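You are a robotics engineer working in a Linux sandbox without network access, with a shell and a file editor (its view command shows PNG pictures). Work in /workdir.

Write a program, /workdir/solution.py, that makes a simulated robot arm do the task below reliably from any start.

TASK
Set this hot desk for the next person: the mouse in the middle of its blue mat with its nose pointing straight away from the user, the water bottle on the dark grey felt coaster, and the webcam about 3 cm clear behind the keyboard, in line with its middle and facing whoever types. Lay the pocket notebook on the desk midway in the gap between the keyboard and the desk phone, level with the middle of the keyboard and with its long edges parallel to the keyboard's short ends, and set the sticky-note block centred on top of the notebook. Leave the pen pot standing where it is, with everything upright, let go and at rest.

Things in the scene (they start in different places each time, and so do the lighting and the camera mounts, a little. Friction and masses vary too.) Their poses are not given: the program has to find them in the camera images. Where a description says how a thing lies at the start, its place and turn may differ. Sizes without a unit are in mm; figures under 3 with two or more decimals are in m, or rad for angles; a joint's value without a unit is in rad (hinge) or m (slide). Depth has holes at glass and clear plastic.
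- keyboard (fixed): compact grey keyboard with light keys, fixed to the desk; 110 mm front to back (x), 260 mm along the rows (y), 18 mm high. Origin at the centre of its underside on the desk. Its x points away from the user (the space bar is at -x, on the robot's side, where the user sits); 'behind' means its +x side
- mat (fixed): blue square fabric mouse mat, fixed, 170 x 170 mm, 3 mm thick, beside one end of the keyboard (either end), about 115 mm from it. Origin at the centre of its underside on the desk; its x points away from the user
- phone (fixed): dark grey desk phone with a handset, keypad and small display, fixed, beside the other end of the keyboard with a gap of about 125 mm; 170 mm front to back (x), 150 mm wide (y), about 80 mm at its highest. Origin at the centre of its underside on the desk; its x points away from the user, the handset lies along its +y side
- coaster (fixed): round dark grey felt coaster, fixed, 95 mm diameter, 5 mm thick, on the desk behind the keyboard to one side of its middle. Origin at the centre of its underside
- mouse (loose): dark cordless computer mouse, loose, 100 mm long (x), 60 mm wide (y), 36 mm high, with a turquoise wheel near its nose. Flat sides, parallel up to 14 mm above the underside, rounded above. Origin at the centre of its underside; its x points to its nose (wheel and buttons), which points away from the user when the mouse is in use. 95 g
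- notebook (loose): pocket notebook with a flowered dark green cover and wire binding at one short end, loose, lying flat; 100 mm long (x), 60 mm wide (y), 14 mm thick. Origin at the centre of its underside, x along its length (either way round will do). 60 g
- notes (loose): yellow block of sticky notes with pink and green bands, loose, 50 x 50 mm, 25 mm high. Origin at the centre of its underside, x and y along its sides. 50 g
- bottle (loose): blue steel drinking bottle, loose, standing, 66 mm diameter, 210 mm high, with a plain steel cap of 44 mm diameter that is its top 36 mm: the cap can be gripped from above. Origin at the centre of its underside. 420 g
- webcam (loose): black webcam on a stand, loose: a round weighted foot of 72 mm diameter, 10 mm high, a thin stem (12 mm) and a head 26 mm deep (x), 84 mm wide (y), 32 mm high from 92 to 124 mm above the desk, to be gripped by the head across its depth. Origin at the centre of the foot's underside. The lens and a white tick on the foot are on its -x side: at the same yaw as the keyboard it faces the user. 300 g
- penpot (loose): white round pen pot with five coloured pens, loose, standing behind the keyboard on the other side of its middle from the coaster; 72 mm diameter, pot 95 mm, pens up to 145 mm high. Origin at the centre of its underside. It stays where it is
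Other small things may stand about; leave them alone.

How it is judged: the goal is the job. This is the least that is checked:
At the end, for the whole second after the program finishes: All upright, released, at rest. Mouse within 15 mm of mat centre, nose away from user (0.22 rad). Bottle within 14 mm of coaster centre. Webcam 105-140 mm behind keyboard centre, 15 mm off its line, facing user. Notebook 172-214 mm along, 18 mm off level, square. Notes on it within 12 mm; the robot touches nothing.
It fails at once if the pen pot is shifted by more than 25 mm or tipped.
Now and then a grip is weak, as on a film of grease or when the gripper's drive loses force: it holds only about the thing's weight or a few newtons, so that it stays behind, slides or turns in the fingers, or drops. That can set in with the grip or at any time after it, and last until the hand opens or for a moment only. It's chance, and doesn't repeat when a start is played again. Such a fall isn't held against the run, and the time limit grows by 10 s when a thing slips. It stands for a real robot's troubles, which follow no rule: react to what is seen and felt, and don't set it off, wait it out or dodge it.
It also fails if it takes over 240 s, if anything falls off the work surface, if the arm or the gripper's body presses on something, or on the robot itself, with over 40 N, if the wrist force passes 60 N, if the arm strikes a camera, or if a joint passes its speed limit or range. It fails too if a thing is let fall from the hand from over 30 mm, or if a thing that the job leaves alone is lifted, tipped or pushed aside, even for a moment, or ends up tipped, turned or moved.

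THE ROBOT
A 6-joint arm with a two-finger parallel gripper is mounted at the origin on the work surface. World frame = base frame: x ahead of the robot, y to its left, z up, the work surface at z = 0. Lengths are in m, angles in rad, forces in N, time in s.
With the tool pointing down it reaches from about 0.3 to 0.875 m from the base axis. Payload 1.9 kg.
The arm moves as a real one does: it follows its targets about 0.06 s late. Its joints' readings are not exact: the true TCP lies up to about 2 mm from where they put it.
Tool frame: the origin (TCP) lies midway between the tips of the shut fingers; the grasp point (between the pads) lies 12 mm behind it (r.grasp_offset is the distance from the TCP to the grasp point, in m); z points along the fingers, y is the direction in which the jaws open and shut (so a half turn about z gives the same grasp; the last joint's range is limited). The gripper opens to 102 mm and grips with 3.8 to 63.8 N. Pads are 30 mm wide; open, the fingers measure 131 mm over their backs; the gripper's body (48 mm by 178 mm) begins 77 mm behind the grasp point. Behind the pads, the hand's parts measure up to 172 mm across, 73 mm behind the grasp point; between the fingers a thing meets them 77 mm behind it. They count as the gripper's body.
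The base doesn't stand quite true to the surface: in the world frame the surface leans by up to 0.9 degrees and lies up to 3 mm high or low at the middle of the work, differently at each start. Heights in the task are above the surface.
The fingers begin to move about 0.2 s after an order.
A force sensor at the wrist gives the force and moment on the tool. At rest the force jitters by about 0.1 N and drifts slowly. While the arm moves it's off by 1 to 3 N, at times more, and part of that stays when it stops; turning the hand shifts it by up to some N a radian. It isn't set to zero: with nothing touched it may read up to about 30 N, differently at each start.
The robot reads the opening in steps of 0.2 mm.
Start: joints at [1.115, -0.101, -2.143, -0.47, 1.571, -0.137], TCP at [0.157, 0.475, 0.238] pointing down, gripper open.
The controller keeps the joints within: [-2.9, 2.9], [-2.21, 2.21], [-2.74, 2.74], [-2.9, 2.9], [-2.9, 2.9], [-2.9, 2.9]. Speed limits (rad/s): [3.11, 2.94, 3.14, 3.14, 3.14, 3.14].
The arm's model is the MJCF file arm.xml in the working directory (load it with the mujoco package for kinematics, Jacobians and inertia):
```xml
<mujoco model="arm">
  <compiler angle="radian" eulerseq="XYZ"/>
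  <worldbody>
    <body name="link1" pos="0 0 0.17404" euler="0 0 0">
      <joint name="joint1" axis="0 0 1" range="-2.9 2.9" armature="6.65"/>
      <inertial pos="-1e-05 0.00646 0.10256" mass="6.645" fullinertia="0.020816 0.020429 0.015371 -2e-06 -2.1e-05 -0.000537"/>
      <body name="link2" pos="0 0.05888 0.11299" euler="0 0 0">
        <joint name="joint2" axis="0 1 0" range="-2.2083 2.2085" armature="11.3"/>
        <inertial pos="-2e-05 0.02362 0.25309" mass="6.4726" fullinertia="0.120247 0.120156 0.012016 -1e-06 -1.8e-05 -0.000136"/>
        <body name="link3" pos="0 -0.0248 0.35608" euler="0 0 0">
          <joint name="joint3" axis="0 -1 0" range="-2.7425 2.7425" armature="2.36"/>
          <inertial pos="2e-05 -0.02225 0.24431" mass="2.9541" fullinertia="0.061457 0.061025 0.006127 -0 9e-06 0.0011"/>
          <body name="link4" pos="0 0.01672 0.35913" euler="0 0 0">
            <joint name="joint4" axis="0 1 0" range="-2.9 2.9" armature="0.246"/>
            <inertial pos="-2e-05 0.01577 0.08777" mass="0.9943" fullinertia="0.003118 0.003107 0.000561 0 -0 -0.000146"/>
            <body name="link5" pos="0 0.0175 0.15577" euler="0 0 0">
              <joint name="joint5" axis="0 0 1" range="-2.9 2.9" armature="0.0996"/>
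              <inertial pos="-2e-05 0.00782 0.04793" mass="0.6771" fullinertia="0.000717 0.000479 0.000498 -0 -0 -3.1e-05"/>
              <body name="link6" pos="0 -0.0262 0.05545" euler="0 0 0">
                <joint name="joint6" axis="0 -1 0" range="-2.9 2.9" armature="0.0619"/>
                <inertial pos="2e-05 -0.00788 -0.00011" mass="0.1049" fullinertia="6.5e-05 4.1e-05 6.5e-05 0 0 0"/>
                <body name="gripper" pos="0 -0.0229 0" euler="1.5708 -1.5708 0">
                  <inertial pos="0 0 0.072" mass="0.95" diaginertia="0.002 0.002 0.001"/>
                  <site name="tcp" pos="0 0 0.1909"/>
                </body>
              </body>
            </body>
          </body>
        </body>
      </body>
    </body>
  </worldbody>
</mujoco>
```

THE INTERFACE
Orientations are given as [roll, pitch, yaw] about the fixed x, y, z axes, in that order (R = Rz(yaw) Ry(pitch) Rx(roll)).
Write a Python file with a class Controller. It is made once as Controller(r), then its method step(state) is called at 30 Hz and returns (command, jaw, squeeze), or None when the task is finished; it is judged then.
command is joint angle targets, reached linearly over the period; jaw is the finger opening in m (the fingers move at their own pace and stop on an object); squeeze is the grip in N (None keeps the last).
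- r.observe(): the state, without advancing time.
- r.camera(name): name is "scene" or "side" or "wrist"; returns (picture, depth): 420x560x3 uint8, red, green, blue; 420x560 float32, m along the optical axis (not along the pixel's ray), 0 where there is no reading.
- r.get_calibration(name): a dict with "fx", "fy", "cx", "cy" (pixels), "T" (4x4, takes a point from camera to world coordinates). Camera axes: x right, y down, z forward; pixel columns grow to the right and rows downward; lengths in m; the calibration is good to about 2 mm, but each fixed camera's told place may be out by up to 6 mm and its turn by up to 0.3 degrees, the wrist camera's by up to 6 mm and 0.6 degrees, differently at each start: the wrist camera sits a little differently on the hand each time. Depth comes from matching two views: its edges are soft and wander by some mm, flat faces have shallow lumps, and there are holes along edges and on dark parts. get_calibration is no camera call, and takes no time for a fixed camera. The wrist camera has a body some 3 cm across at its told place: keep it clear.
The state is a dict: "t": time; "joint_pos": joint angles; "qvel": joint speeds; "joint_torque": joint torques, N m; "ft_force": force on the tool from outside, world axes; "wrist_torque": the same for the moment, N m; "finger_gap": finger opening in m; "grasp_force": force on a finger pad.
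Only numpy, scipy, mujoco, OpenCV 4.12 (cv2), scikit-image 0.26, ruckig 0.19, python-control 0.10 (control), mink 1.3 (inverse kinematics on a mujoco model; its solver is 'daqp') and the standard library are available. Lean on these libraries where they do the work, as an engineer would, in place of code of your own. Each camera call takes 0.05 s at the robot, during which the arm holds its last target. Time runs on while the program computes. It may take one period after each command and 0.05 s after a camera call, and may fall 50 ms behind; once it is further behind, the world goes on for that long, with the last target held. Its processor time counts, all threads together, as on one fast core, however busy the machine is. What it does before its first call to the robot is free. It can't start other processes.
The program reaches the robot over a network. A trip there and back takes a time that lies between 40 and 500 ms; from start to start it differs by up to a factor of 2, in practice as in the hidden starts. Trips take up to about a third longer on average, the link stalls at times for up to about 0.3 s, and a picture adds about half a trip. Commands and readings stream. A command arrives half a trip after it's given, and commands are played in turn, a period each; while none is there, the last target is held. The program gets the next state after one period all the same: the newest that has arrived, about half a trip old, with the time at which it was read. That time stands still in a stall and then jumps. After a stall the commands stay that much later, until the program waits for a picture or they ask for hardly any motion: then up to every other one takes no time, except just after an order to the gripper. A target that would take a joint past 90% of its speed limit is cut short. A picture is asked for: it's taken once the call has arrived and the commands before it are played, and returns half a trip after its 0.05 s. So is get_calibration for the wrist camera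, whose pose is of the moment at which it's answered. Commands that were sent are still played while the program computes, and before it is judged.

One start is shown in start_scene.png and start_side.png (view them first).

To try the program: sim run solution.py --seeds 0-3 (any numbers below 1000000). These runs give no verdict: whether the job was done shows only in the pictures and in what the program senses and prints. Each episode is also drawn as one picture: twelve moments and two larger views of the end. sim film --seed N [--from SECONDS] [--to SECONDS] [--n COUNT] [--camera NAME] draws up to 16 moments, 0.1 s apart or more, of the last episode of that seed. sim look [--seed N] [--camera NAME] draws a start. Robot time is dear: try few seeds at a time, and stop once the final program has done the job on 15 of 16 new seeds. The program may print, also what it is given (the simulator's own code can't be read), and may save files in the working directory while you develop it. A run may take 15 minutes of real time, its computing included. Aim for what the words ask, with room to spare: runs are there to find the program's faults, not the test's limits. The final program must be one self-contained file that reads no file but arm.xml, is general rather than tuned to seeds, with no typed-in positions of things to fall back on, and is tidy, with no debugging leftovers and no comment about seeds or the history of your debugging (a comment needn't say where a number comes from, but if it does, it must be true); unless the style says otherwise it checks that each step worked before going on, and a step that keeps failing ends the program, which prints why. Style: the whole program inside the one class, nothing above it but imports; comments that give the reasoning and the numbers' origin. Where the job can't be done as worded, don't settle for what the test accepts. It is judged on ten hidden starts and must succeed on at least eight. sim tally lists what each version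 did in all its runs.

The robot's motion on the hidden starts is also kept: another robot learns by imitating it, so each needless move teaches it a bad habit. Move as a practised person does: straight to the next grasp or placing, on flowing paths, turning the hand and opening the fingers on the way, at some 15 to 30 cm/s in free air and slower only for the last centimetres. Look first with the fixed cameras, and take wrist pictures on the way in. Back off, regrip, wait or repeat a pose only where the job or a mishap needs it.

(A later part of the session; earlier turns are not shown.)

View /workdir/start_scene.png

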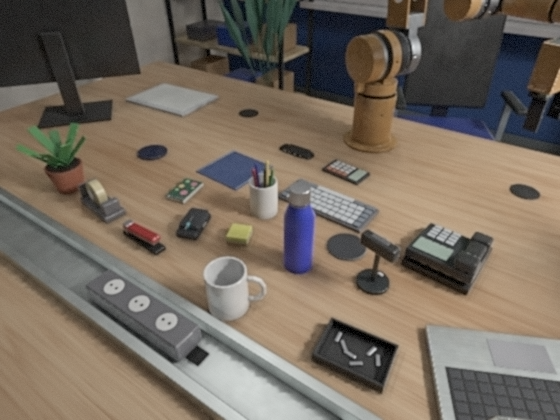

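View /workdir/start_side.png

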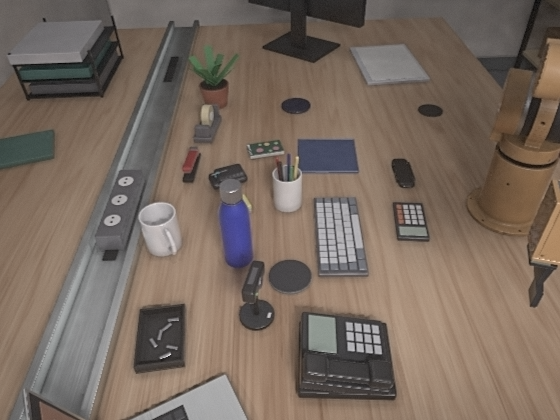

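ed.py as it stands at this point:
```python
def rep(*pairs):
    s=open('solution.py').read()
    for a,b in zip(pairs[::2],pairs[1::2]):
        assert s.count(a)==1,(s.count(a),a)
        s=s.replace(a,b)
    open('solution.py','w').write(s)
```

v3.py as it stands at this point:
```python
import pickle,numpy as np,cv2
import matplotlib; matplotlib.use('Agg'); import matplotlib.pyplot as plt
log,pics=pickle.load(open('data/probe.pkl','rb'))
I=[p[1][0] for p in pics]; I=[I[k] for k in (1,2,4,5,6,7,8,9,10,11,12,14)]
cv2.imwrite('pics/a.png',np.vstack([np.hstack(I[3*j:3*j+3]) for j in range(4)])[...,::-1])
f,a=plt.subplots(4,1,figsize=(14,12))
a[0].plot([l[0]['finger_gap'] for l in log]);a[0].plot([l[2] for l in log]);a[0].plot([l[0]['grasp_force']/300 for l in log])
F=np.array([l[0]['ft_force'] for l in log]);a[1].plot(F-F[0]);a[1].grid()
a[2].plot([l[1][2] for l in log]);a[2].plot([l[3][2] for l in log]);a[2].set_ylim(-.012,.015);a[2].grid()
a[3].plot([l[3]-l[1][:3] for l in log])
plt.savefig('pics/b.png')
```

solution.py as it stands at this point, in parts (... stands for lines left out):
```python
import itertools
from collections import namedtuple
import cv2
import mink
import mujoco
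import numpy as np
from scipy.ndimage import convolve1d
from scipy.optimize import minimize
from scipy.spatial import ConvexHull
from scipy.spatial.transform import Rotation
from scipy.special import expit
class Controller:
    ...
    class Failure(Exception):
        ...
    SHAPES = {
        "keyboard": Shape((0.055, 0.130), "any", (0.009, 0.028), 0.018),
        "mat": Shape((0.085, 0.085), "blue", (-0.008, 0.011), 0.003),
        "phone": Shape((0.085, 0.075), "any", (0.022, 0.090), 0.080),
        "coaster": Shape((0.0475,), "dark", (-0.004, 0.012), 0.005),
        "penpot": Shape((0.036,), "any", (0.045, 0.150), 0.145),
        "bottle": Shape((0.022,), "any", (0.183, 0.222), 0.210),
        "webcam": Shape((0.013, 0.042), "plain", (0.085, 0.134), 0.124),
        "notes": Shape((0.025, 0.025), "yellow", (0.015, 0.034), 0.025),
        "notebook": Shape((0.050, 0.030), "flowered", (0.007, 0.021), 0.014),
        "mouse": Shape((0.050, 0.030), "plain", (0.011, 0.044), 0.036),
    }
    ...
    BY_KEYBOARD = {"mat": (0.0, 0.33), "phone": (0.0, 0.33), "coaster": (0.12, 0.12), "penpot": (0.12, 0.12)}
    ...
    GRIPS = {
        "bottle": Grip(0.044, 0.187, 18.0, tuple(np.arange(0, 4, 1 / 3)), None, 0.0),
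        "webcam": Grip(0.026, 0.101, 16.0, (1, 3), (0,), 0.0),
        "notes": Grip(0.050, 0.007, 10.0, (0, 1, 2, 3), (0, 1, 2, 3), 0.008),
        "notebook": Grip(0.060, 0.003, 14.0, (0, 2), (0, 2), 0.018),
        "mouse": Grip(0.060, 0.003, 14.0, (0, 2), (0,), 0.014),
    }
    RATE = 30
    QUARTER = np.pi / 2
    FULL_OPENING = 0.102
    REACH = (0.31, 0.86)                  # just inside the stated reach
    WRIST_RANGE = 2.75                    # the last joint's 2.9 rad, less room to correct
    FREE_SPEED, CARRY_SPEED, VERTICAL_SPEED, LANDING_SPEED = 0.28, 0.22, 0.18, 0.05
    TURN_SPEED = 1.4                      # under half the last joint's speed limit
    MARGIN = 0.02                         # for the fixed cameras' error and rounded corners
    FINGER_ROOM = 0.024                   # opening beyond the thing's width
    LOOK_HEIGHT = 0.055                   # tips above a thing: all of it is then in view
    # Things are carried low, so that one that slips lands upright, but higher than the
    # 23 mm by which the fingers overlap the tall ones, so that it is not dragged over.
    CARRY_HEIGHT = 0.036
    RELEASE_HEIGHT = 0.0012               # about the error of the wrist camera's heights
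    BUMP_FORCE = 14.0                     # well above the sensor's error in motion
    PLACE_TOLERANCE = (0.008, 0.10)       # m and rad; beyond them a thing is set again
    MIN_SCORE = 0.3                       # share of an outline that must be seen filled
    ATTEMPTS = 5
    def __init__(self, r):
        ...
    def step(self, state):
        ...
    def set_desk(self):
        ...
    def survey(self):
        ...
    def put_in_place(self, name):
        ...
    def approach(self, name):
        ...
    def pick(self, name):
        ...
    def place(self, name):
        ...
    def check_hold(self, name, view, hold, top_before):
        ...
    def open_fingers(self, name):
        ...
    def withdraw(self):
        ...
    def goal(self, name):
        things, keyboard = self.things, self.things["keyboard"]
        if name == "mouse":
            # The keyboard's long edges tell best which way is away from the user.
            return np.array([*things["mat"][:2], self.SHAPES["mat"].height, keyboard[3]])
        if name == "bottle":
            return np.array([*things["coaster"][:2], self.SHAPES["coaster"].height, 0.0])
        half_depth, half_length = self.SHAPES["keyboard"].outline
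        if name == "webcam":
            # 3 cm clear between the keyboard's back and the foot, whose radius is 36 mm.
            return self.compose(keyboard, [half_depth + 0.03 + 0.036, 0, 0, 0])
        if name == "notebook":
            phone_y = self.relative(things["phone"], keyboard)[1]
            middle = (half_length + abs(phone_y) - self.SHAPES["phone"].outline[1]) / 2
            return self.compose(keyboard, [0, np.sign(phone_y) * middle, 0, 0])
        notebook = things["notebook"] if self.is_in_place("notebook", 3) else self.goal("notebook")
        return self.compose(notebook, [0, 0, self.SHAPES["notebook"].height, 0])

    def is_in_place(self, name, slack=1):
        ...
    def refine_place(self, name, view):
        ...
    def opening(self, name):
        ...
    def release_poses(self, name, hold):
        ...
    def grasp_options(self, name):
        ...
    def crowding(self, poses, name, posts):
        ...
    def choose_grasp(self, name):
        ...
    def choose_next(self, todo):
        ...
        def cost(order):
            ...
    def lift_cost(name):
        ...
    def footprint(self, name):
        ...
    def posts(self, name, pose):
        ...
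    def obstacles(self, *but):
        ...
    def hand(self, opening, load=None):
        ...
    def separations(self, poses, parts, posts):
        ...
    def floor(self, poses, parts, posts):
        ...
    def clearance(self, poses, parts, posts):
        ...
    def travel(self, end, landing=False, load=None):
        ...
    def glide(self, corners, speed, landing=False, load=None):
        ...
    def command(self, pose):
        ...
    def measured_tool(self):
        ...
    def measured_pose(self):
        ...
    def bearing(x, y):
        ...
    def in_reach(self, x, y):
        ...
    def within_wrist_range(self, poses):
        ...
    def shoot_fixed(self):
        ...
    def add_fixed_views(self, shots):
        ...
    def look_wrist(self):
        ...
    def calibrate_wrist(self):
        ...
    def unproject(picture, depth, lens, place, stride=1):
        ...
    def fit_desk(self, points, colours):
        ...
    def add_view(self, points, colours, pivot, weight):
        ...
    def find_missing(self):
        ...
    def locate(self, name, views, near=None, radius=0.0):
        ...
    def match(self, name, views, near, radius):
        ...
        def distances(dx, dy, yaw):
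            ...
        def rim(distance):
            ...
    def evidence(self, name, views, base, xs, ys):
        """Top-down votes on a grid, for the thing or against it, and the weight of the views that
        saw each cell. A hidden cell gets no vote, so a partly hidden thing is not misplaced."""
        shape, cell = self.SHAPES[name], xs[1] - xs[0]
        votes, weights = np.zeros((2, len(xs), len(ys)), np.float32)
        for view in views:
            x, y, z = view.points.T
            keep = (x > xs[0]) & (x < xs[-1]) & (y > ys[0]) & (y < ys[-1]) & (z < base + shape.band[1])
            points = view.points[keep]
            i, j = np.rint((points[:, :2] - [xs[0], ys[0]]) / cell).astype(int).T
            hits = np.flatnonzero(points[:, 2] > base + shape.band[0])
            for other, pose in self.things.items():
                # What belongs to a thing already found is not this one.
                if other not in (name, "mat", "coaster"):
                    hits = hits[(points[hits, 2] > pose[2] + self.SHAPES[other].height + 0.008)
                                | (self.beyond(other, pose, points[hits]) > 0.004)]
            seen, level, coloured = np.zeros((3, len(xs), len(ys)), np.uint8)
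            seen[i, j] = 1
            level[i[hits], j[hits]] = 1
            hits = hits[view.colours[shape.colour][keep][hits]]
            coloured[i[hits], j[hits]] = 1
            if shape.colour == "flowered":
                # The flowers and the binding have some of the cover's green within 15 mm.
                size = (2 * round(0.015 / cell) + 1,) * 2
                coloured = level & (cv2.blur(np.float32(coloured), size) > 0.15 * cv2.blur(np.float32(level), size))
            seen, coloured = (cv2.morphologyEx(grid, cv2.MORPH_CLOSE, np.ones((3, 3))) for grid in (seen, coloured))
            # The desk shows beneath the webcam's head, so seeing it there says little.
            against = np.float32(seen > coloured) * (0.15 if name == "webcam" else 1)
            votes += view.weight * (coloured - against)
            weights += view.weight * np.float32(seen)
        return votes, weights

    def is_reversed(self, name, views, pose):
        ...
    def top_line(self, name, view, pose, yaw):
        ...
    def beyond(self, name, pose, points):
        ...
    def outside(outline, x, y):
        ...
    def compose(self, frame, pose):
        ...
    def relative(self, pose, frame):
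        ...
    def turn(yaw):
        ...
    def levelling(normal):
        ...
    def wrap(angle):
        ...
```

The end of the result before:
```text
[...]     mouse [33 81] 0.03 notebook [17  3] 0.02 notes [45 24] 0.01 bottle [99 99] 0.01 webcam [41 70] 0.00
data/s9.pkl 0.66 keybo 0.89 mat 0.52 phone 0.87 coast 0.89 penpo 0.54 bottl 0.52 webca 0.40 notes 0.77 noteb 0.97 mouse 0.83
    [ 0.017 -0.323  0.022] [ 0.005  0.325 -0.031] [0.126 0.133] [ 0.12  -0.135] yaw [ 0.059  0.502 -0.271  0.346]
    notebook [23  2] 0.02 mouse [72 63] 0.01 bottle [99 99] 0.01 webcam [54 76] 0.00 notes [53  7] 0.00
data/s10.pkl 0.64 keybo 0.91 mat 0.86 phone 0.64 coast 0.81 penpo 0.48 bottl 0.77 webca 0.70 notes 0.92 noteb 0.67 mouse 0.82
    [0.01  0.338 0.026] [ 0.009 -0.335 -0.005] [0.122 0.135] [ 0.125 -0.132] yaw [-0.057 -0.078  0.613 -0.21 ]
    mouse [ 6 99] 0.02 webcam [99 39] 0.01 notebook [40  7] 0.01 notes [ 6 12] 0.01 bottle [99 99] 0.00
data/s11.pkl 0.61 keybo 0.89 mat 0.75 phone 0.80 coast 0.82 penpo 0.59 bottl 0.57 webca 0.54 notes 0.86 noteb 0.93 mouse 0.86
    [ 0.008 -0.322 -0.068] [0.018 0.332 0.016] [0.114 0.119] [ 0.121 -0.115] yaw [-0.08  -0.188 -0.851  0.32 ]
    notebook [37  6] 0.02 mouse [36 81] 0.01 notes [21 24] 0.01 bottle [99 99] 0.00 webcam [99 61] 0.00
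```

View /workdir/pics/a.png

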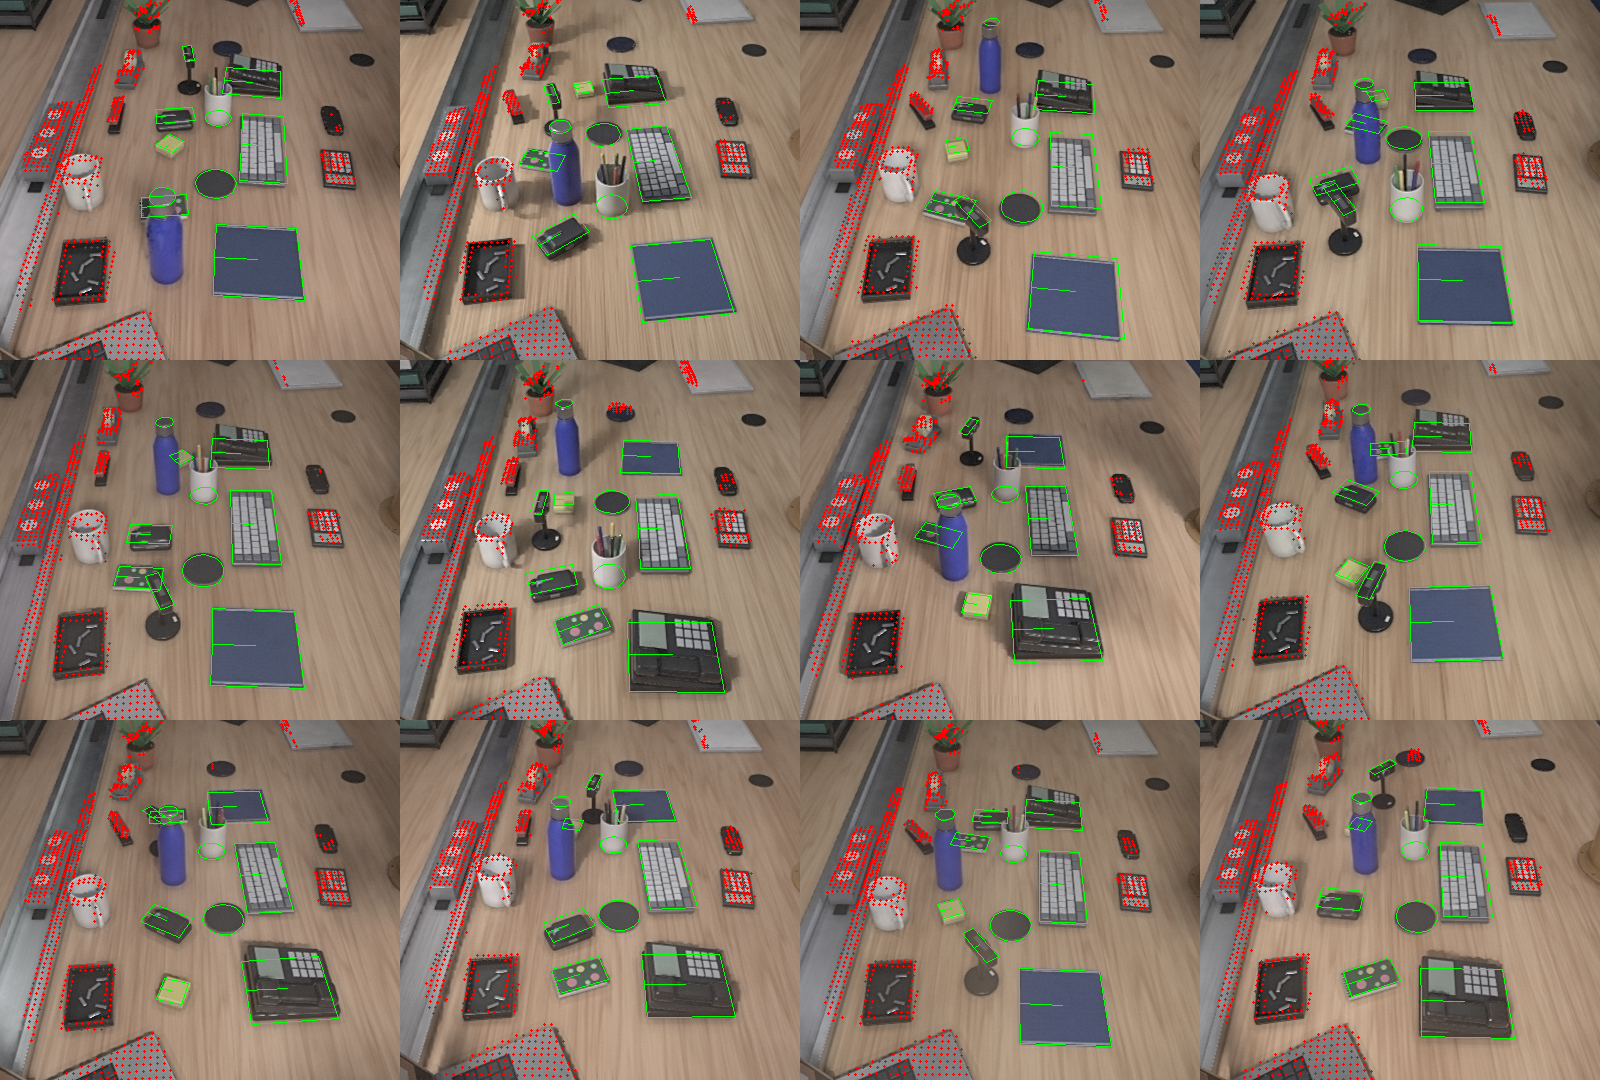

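```bash
cd /workdir; python - <<'E'
from ed import rep
rep('FINGER_ROOM = 0.024                   # opening beyond the thing\'s width','FINGER_ROOM = 0.014                   # extra opening; leaves 1 cm to keyboard and phone',
'''            # The keyboard's long edges tell best which way is away from the user.
            return np.array([*things["mat"][:2], self.SHAPES["mat"].height, keyboard[3]])''',
'''            return self.compose(things["mat"], [0, 0, self.SHAPES["mat"].height, 0])''',
'np.array([*things["coaster"][:2], self.SHAPES["coaster"].height, 0.0])','self.compose(things["coaster"], [0, 0, self.SHAPES["coaster"].height, 0])')
E
cat > tail.py <<'E'

import pickle, time
def F(p): return 'None' if p is None else '(%.1f %.1f %.1f %.3f)'%(p[0]*1e3,p[1]*1e3,p[2]*1e3,p[3])
class Rec:
    def __init__(s,r): s.r=r; s.pics=[]
    def camera(s,n):
        im=s.r.camera(n); s.pics.append((n,im,s.r.observe())); return im
    def get_calibration(s,n):
        c=s.r.get_calibration(n); s.__dict__.setdefault('cal',{})[n]=c; return c
    def observe(s): return s.r.observe()
Base=Controller
class Controller(Base):
    def __init__(s,r): super().__init__(Rec(r)); s.log=[]; s.txt=[]; s.wv=[]
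    def say(s,*a): s.txt.append('%.1f '%s.state['t']+' '.join(map(str,a)))
    def match(s,n,v,near,rad):
        r=super().match(n,v,near,rad)
        if len(s.views)>2: s.say('  match',n,'%.2f'%r[0],F(r[1]),'d',F(None if near is None else r[1]-near))
        return r
    def look_wrist(s):
        v=super().look_wrist(); s.say('  look',F(s.pose),'err',F(s.measured_pose()-s.pose),'desk %.1f gap %.1f f %.1f'%(s.desk_z*1e3,s.state['finger_gap']*1e3,s.state['grasp_force'])); s.wv.append((tuple(v),s.pose.copy(),{k:p.copy() for k,p in s.things.items()})); return v
    def put_in_place(s,n):
        s.say('START',n); r=yield from super().put_in_place(n); e=s.relative(s.things[n],s.goal(n)); s.say('END',n,r,F(e)); print('%.0f'%s.state['t'],n,F(e),s.__dict__.pop('note','')); return r
    def check_hold(s,n,v,h,*a):
        h0=h.copy(); r=super().check_hold(n,v,h,*a); s.note='sag %.1f dx %.1f'%(r*1e3,1e3*(h[0]-h0[0])); s.say('  hold',F(h0),F(h),s.note,a); return r
    def step(s,st):
        try: r=super().step(st)
        except Exception:
            import traceback; print(traceback.format_exc()); r=None
        s.log.append((st,s.pose.copy(),s.jaw))
        if r is None:
            f='data/run_%d'%(time.time_ns()%10**11); print('LOG',f)
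            pickle.dump((s.log,s.robot.pics,s.robot.cal,s.wv),open(f+'.pkl','wb')); open(f+'.txt','w').write('\n'.join(s.txt)+'\n')
        return r
E
cat > go.sh <<'E'
cat solution.py tail.py $2 > dev.py; sim run dev.py --seeds $1 > out.txt 2>&1; grep -v LOG out.txt
awk '/^seed [0-9]+:/{s=$2;sub(":","",s)} /LOG/{print "mv "$2".pkl data/r"s".pkl; mv "$2".txt data/r"s".txt"}' out.txt | sh
E
cat > w.py <<'E'
import pickle,sys,numpy as np,cv2
import matplotlib; matplotlib.use('Agg'); import matplotlib.pyplot as plt
log,pics,*_=pickle.load(open(f'data/r{sys.argv[1]}.pkl','rb'))
I=[cv2.putText(cv2.resize(p[1][0],(336,252),interpolation=cv2.INTER_AREA),'%.1f'%p[2]['t'],(5,245),0,.6,(255,255,255)) for p in pics[3:]]
if len(sys.argv)>2: I=I[int(sys.argv[2]):int(sys.argv[3])]
I+=[I[0]*0]*(-len(I)%3)
cv2.imwrite('pics/a.png',np.vstack([np.hstack(I[j:j+3]) for j in range(0,len(I),3)])[...,::-1])
f,a=plt.subplots(3,1,figsize=(14,8),sharex=True);t=[l[0]['t'] for l in log]
a[0].plot(t,[[l[0]['finger_gap']*1e3,l[0]['grasp_force']] for l in log]);a[1].plot(t,[l[0]['ft_force']-log[0][0]['ft_force'] for l in log]);a[2].plot(t,[l[1][:3] for l in log])
for x in a:x.grid()
plt.tight_layout();plt.savefig('pics/b.png')
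E
time sh go.sh 1-2; cat data/r1.txt; python w.py 1
```

View /workdir/pics/a.png

```text
seed 1: ran (50.18 s, 0.65 s of it while the program computed)
  peaks (forces smoothed over 0.04 s; joint_speed as a share of its limit): {'wrist_N': 5.78, 'joint_speed': 0.49}
  printed:
    12 webcam (-0.3 -0.4 0.0 -0.006) sag 1.8 dx 0.0
    22 notebook (0.2 0.1 0.0 0.000) sag 0.0 dx 0.0
    30 notes (-0.8 -1.1 0.0 -0.015) sag 3.2 dx 0.0
    39 bottle (0.7 0.2 0.0 0.115) sag 0.5 dx 0.0
    48 mouse (-1.0 1.2 0.0 -0.006) sag 2.8 dx 0.0
    The desk is set.
seed 2: ran (52.79 s, 0.66 s of it while the program computed)
  peaks (forces smoothed over 0.04 s; joint_speed as a share of its limit): {'wrist_N': 4.96, 'joint_speed': 0.46}
  printed:
    13 notebook (1.6 0.3 0.0 -0.009) sag 12.8 dx 0.0
    24 mouse (-0.9 1.0 0.0 -0.007) sag 3.2 dx 0.0
    32 webcam (-0.1 -1.3 0.0 0.015) sag 0.0 dx 0.0
    41 notes (0.9 0.2 0.0 -0.001) sag 2.3 dx 0.0
    50 bottle (0.8 0.6 0.0 0.034) sag 1.8 dx 0.0
    The desk is set.
seed 1 drawn, picture: /workdir/pics/film_15_1.png
seed 2 drawn, picture: /workdir/pics/film_15_2.png
2 run
1.7 START webcam
6.0   look (690.3 -111.9 170.1 1.827) err (-0.3 -0.0 0.7 -0.000) desk 8.9 gap 69.9 f 0.0
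6.0   match webcam 0.86 (684.9 -113.0 0.0 0.252) d (-5.4 -1.1 0.0 -0.005)
10.0   look (557.3 42.1 140.2 1.649) err (0.2 -0.2 0.3 -0.000) desk 5.6 gap 26.0 f 16.0
10.0   match keyboard 0.95 (436.4 32.1 0.0 0.080) d (-0.3 -0.5 0.0 0.001)
10.0   match webcam 0.81 (557.5 41.9 37.6 0.087) d (0.3 -0.2 0.0 0.009)
10.0   hold (0.0 0.0 -101.0 -1.571) (0.0 0.0 -101.0 -1.571) sag 1.8 dx 0.0 (array([-0.01209453,  0.0004413 ]),)
11.8   look (557.0 41.7 102.8 1.651) err (0.5 -0.0 0.6 0.000) desk 6.8 gap 69.9 f 0.0
11.8   match webcam 0.86 (556.8 41.3 0.0 0.073) d (-0.2 -0.4 0.0 -0.006)
11.8 END webcam None (-0.3 -0.4 0.0 -0.006)
11.8 START notebook
14.3   look (698.1 18.3 146.1 -0.283) err (-0.0 -0.6 0.4 -0.001) desk 6.7 gap 73.9 f 0.0
14.3   match notebook 1.00 (712.8 16.5 0.0 -0.262) d (-2.6 3.2 0.0 0.022)
20.3   look (433.8 -160.9 36.2 0.080) err (0.8 -0.8 1.6 -0.001) desk 9.6 gap 59.9 f 14.0
20.3   match keyboard 0.88 (435.6 32.7 0.0 0.076) d (-0.8 0.6 0.0 -0.004)
20.3   match phone 0.77 (463.7 -296.6 0.0 0.067) d (-1.2 -0.5 0.0 -0.008)
20.3   match notebook 0.96 (452.8 -159.9 34.8 0.077) d (1.1 -0.4 0.0 -0.003)
20.3   hold (18.0 0.0 -3.0 -0.000) (18.0 0.0 -3.0 -0.000) sag 0.0 dx 0.0 (array([ 1.26135526e-03, -3.64292886e-05]),)
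22.0   look (432.2 -160.9 6.3 0.076) err (0.2 -0.1 0.3 0.000) desk 7.5 gap 73.9 f 0.0
22.0   match notebook 1.00 (450.4 -159.4 0.0 0.076) d (0.2 0.1 0.0 0.000)
22.0 END notebook None (0.2 0.1 0.0 0.000)
22.0 START notes
24.3   look (613.1 -282.9 77.3 0.112) err (0.1 -0.3 1.7 -0.001) desk 10.2 gap 69.9 f 0.0
24.3   match notes 0.95 (613.4 -280.6 0.0 0.204) d (0.3 2.3 0.0 0.092)
28.5   look (450.4 -159.4 61.7 1.647) err (0.0 1.1 -0.2 0.002) desk 5.4 gap 50.0 f 10.0
28.5   match notes 0.94 (450.3 -158.9 51.6 1.656) d (-0.1 0.5 0.0 0.010)
28.5   hold (0.0 0.0 -7.0 0.000) (0.0 0.0 -7.0 0.000) sag 3.2 dx 0.0 (array([ 6.09246097e-03, -1.45768436e-05]),)
30.3   look (450.4 -159.4 23.6 1.647) err (0.0 -0.1 0.1 -0.000) desk 7.2 gap 69.9 f 0.0
30.3   match notes 0.97 (449.7 -160.5 14.0 0.061) d (-0.7 -1.1 0.0 -0.015)
30.3 END notes None (-0.8 -1.1 0.0 -0.015)
30.3 START bottle
32.9   look (651.8 130.7 266.0 0.043) err (-0.3 0.1 -0.0 0.000) desk 6.2 gap 69.9 f 0.0
32.9   match bottle 0.86 (647.8 130.9 0.0 0.096) d (-4.0 0.2 0.0 0.052)
37.1   look (563.1 -89.8 228.8 0.094) err (0.1 -0.4 -0.5 -0.000) desk 5.5 gap 43.7 f 18.0
37.1   match coaster -0.24 (560.4 -89.6 0.0 0.162) d (-2.7 0.2 0.0 0.068)
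37.1   match bottle 0.90 (564.1 -90.1 41.3 0.117) d (1.0 -0.2 0.0 0.023)
37.1   hold (0.0 0.0 -187.0 -0.000) (0.0 0.0 -187.0 -0.000) sag 0.5 dx 0.0 (array([2.02103334e-03, 9.02686314e-05]),)
38.9   look (563.1 -89.8 192.7 0.094) err (0.5 0.0 0.6 0.000) desk 6.5 gap 69.9 f 0.0
38.9   match bottle 0.90 (563.7 -89.6 5.0 0.209) d (0.7 0.2 0.0 0.115)
38.9 END bottle None (0.7 0.2 0.0 0.115)
38.9 START mouse
41.6   look (658.7 263.0 88.6 0.602) err (0.3 -0.1 1.5 -0.000) desk 8.9 gap 73.9 f 0.0
41.6   match mouse 0.77 (656.1 264.0 0.0 0.556) d (-2.6 1.0 0.0 -0.045)
45.8   look (427.4 354.7 45.7 0.061) err (-0.1 0.4 -0.0 0.001) desk 5.2 gap 60.0 f 14.0
45.8   match mat 0.39 (422.8 355.2 0.0 0.068) d (-4.5 0.5 0.0 0.007)
45.8   match mouse 0.68 (426.2 354.9 40.2 0.093) d (-1.2 0.2 0.0 0.032)
45.8   hold (0.0 0.0 -3.0 0.000) (0.0 0.0 -3.0 0.000) sag 2.8 dx 0.0 (array([-1.32227849e-02,  6.75117533e-05]),)
47.5   look (422.8 355.2 8.6 0.068) err (0.1 0.1 0.1 0.000) desk 6.7 gap 73.9 f 0.0
47.5   match mouse 0.68 (421.8 356.4 3.0 0.062) d (-1.1 1.1 0.0 -0.006)
47.5 END mouse None (-1.0 1.2 0.0 -0.006)

real	0m41.181s
user	0m0.044s
sys	0m0.019s
```

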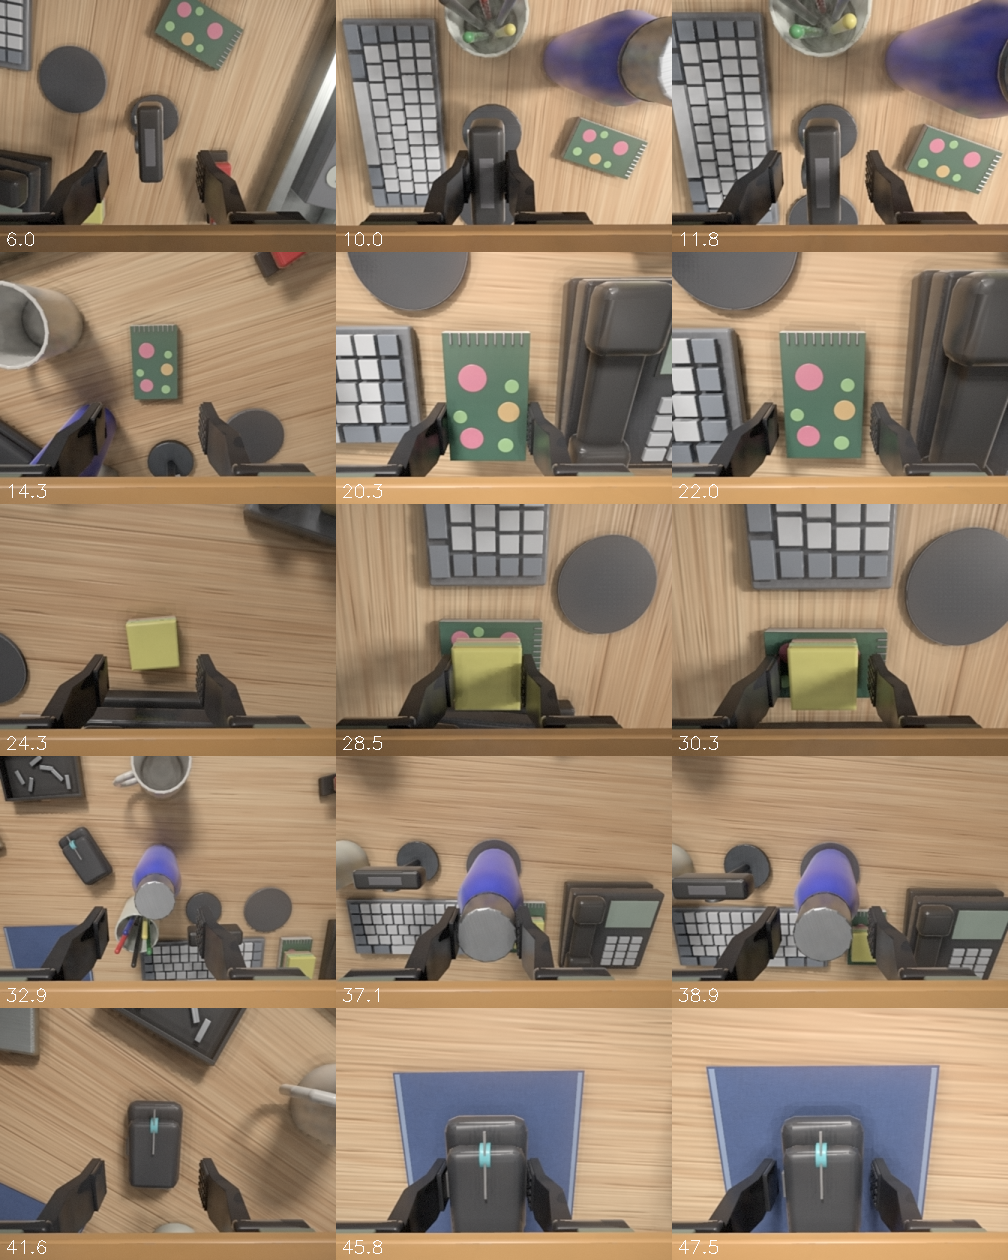

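```bash
cd /workdir; head -14 data/r2.txt; grep look data/r2.txt; python w.py 2 0 6; cat > v7.py <<'E'
exec(open('v4.py').read().split('f,a=')[0])
log,pics,*_=pickle.load(open('data/r1.pkl','rb'))
for p in (pics[9],pics[7]):
  t=p[2]['t'];print('pic',t,fk(p[2]['joint_pos'])[:3,3])
  for l in log:
    if t-.45<l[0]['t']<t+.4: print('%.3f'%l[0]['t'],fk(l[0]['joint_pos'])[:3,3],l[1])
E
python v7.py
```

View /workdir/pics/a.png

View /workdir/pics/b.png

```text
1.6 START notebook
5.7   look (716.9 164.4 71.0 -0.303) err (0.5 -0.8 1.2 -0.001) desk -2.0 gap 73.9 f 0.0
5.7   match notebook 0.99 (696.0 168.0 0.0 -0.319) d (-3.8 -1.9 0.0 -0.016)
11.6   look (418.8 -143.8 37.5 -0.054) err (0.8 -0.6 1.7 -0.000) desk -0.5 gap 59.9 f 14.0
11.6   match keyboard 0.89 (410.3 46.0 0.0 -0.073) d (-0.9 -0.8 0.0 -0.019)
11.6   match phone 0.67 (398.1 -280.1 0.0 -0.094) d (-4.7 -2.0 0.0 0.020)
11.6   match notebook 0.86 (402.7 -143.1 29.0 -0.061) d (1.9 -0.2 0.0 -0.006)
11.6   hold (-18.0 0.0 -3.0 0.000) (-18.0 0.0 -3.0 0.000) sag 12.8 dx 0.0 (array([-7.1646028e-03, -1.7297711e-05]),)
13.3   look (414.2 -145.4 18.4 -0.073) err (0.1 -0.1 0.2 -0.000) desk -1.8 gap 73.9 f 0.0
13.3   match notebook 0.90 (397.9 -143.8 0.0 -0.083) d (1.6 0.2 0.0 -0.009)
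13.3 END notebook None (1.6 0.3 0.0 -0.009)
13.3 START mouse
16.0   look (671.9 -182.1 89.1 -0.165) err (0.2 -0.5 2.2 -0.001) desk 0.0 gap 73.9 f 0.0
16.0   match mouse 0.78 (670.8 -183.7 0.0 -0.224) d (-1.1 -1.6 0.0 -0.059)
5.7   look (716.9 164.4 71.0 -0.303) err (0.5 -0.8 1.2 -0.001) desk -2.0 gap 73.9 f 0.0
11.6   look (418.8 -143.8 37.5 -0.054) err (0.8 -0.6 1.7 -0.000) desk -0.5 gap 59.9 f 14.0
13.3   look (414.2 -145.4 18.4 -0.073) err (0.1 -0.1 0.2 -0.000) desk -1.8 gap 73.9 f 0.0
16.0   look (671.9 -182.1 89.1 -0.165) err (0.2 -0.5 2.2 -0.001) desk 0.0 gap 73.9 f 0.0
21.9   look (439.1 379.6 46.0 -0.094) err (-0.2 -0.4 -0.3 -0.001) desk -3.9 gap 60.0 f 13.9
23.6   look (435.4 376.9 10.1 -0.099) err (0.2 0.1 0.3 -0.000) desk -3.7 gap 73.9 f 0.0
25.8   look (639.4 283.1 180.1 -0.898) err (-0.2 0.1 0.5 0.000) desk -4.8 gap 69.9 f 0.0
30.0   look (530.9 37.1 136.5 -1.644) err (0.3 0.2 0.2 0.000) desk -4.3 gap 26.0 f 16.0
31.7   look (529.7 38.0 101.3 -1.636) err (0.3 0.0 0.4 -0.000) desk -3.4 gap 69.9 f 0.0
33.7   look (702.3 -29.0 76.5 -1.291) err (0.2 0.5 1.8 0.001) desk 0.1 gap 69.9 f 0.0
38.8   look (397.3 -151.8 57.2 -1.653) err (0.0 -0.4 0.8 -0.001) desk -0.0 gap 50.0 f 8.3
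40.5   look (397.3 -151.8 26.3 -1.653) err (0.3 -0.1 0.3 0.000) desk -1.9 gap 69.9 f 0.0
43.0   look (620.3 -331.2 264.7 0.039) err (0.2 0.5 0.7 0.000) desk -1.6 gap 69.9 f 0.0
48.4   look (539.4 163.0 232.2 -0.039) err (-0.1 -0.0 -0.5 -0.000) desk -5.7 gap 43.7 f 18.0
50.2   look (539.4 163.0 193.6 -0.039) err (0.5 0.1 0.6 -0.000) desk -4.4 gap 69.9 f 0.0
pic 24.3333 [ 0.6142 -0.2832  0.0818]
24.367 [ 0.6142 -0.2832  0.0817] [ 0.6131 -0.2829  0.0771  0.1129]
24.408 [ 0.6142 -0.2832  0.0817] [ 0.6131 -0.2828  0.0767  0.114 ]
24.433 [ 0.6142 -0.2832  0.0817] [ 0.6131 -0.2828  0.076   0.1161]
24.475 [ 0.6142 -0.2832  0.0816] [ 0.6131 -0.2827  0.0747  0.1197]
24.500 [ 0.6142 -0.2832  0.0815] [ 0.6131 -0.2826  0.0728  0.1251]
24.542 [ 0.6142 -0.2832  0.0812] [ 0.6132 -0.2824  0.0702  0.1323]
24.575 [ 0.6142 -0.2832  0.081 ] [ 0.6132 -0.2822  0.0668  0.1411]
24.600 [ 0.6141 -0.2831  0.0809] [ 0.6132 -0.2819  0.0627  0.151 ]
24.642 [ 0.6141 -0.2831  0.0807] [ 0.6133 -0.2816  0.058   0.1615]
24.675 [ 0.6141 -0.2831  0.0805] [ 0.6133 -0.2814  0.0528  0.1717]
24.708 [ 0.6141 -0.2831  0.0804] [ 0.6133 -0.2811  0.0473  0.1811]
pic 20.2917 [ 0.4351 -0.1617  0.0421]
20.325 [ 0.4351 -0.1616  0.042 ] [ 0.4338 -0.1609  0.036   0.0799]
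20.350 [ 0.435  -0.1616  0.042 ] [ 0.4338 -0.1609  0.0356  0.0798]
20.392 [ 0.435  -0.1615  0.0419] [ 0.4337 -0.1609  0.0349  0.0797]
20.433 [ 0.4349 -0.1614  0.0417] [ 0.4336 -0.1609  0.0337  0.0794]
20.467 [ 0.4348 -0.1613  0.0416] [ 0.4335 -0.1609  0.032   0.0791]
20.492 [ 0.4348 -0.1613  0.0415] [ 0.4333 -0.1609  0.0299  0.0786]
20.533 [ 0.4347 -0.1612  0.0412] [ 0.4332 -0.1609  0.0273  0.0781]
20.567 [ 0.4346 -0.1611  0.0411] [ 0.433  -0.1609  0.0244  0.0776]
20.592 [ 0.4345 -0.1611  0.041 ] [ 0.4328 -0.1609  0.0214  0.0771]
20.633 [ 0.4345 -0.1611  0.0408] [ 0.4326 -0.1609  0.0184  0.0766]
20.667 [ 0.4345 -0.161   0.0408] [ 0.4325 -0.1609  0.0156  0.0763]
```

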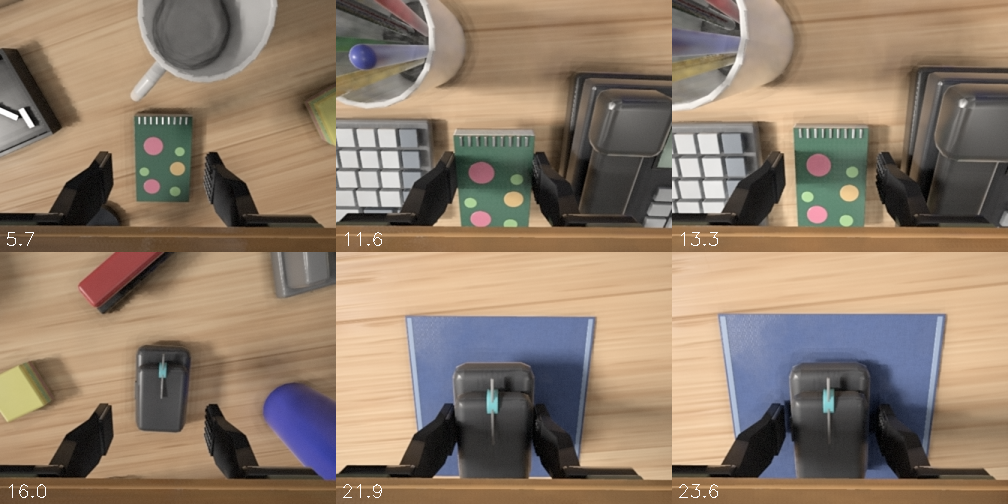

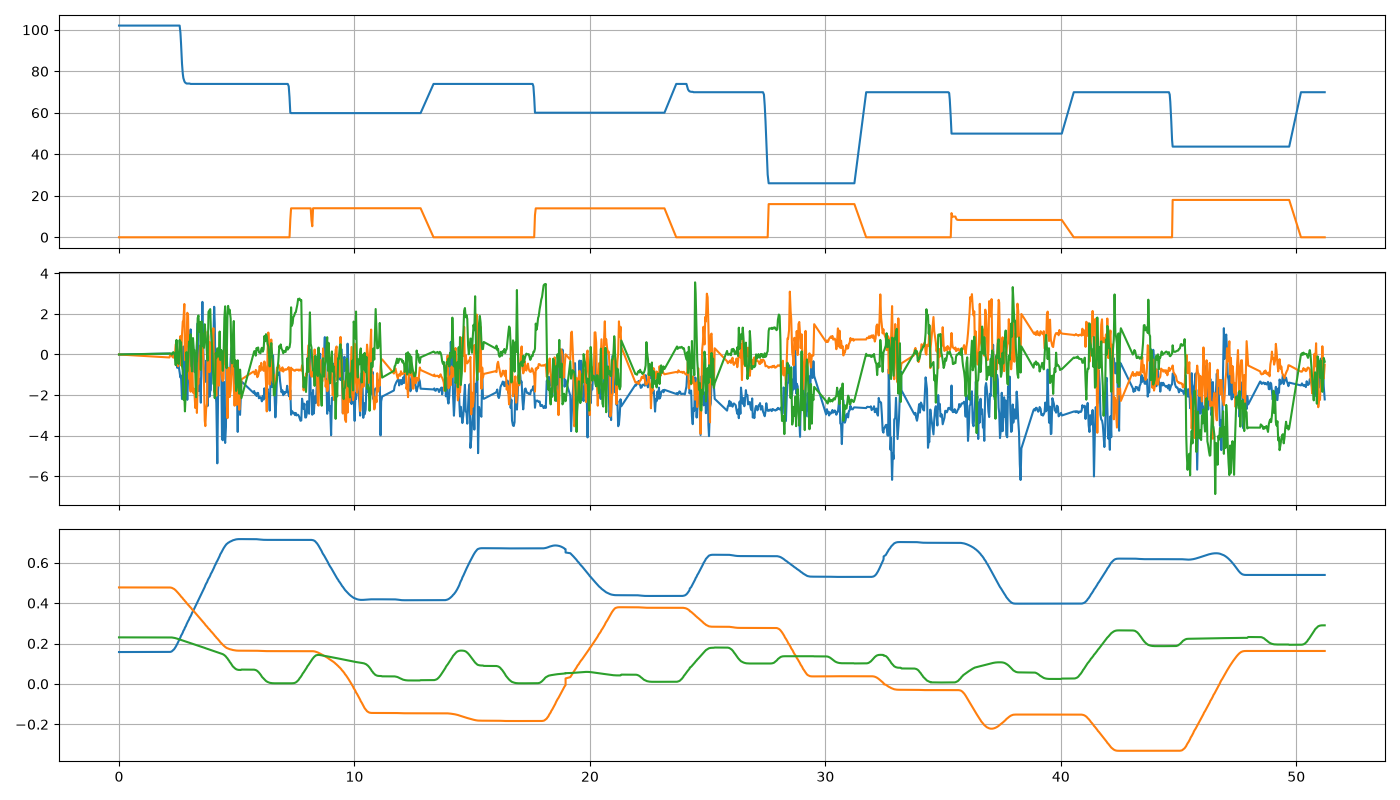

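```bash
cd /workdir; python - <<'E'
from ed import rep
rep('''                # What belongs to a thing already found is not this one.
                if other not in (name, "mat", "coaster"):''','''                # What belongs to another thing already found is not this loose one.
                if name in self.GRIPS and other not in (name, "mat", "coaster"):''')
E
cat > t2.py <<'E'
B2=Controller
class Controller(B2):
    def travel(s,e,landing=False,load=None):
        r=yield from super().travel(e,landing,load)
        if not landing:
            s.look_wrist(); s.say('    again'); 
        return r
E
sh go.sh 1 t2.py; grep -E "look|again|mat |coaster" data/r1.txt
```

```text
seed 1: stopped at 53.78 s: the program stopped with an error, or used up its computing time (53.78 s, 0.71 s of it while the program computed)
  peaks (forces smoothed over 0.04 s; joint_speed as a share of its limit): {'wrist_N': 5.77, 'joint_speed': 0.49}
  printed:
    Traceback (most recent call last):
      File "/workdir/dev.py", line 869, in step
        pickle.dump((s.log,s.robot.pics,s.robot.cal,s.wv),open(f+'.pkl','wb')); open(f+'.txt','w').write('\n'.join(s.txt)+'\n')
        ~~~~~~~~~~~^^^^^^^^^^^^^^^^^^^^^^^^^^^^^^^^^^^^^^^^^^^^^^^^^^^^^^^^^^^
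    OSError: [Errno 27] File too large
    13 webcam (0.2 0.4 0.0 -0.005) sag 0.0 dx 0.0
    24 notebook (-0.9 -0.0 0.0 -0.012) sag 0.3 dx 0.0
    33 notes (-0.6 0.4 0.0 0.014) sag 0.0 dx 0.0
    43 bottle (0.8 -0.3 0.0 0.033) sag 0.2 dx 0.0
    53 mouse (0.5 1.3 0.0 -0.011) sag 0.0 dx 0.0
    The desk is set.
seed 1 drawn, picture: /workdir/pics/film_16_1.png
1 run
6.0   look (690.3 -111.9 170.1 1.827) err (-0.3 -0.0 0.7 -0.000) desk 8.9 gap 69.9 f 0.0
10.0   look (557.3 42.1 140.2 1.649) err (0.2 -0.2 0.3 -0.000) desk 5.6 gap 26.0 f 16.0
11.8   look (557.0 41.7 102.8 1.651) err (0.5 -0.0 0.6 0.000) desk 6.8 gap 69.9 f 0.0
14.3   look (698.1 18.3 146.1 -0.283) err (-0.0 -0.6 0.4 -0.001) desk 6.7 gap 73.9 f 0.0
20.3   look (433.8 -160.9 36.2 0.080) err (0.8 -0.8 1.6 -0.001) desk 9.6 gap 59.9 f 14.0
22.0   look (432.2 -160.9 6.3 0.076) err (0.2 -0.1 0.3 0.000) desk 7.5 gap 73.9 f 0.0
24.3   look (613.1 -282.9 77.3 0.112) err (0.1 -0.3 1.7 -0.001) desk 10.2 gap 69.9 f 0.0
28.5   look (450.4 -159.4 61.7 1.647) err (0.0 1.1 -0.2 0.002) desk 5.4 gap 50.0 f 10.0
30.3   look (450.4 -159.4 23.6 1.647) err (0.0 -0.1 0.1 -0.000) desk 7.2 gap 69.9 f 0.0
32.9   look (651.8 130.7 266.0 0.043) err (-0.3 0.1 -0.0 0.000) desk 6.2 gap 69.9 f 0.0
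37.1   look (563.1 -89.8 228.8 0.094) err (0.1 -0.4 -0.5 -0.000) desk 5.5 gap 43.7 f 18.0
37.1   match coaster -0.24 (560.4 -89.6 0.0 0.162) d (-2.7 0.2 0.0 0.068)
38.9   look (563.1 -89.8 192.7 0.094) err (0.5 0.0 0.6 0.000) desk 6.5 gap 69.9 f 0.0
41.6   look (658.7 263.0 88.6 0.602) err (0.3 -0.1 1.5 -0.000) desk 8.9 gap 73.9 f 0.0
45.8   look (427.4 354.7 45.7 0.061) err (-0.1 0.4 -0.0 0.001) desk 5.2 gap 60.0 f 14.0
45.8   match mat 0.39 (422.8 355.2 0.0 0.068) d (-4.5 0.5 0.0 0.007)
47.5   look (422.8 355.2 8.6 0.068) err (0.1 0.1 0.1 0.000) desk 6.7 gap 73.9 f 0.0
mv: cannot stat 'data/run_25736558320.txt': No such file or directory
```

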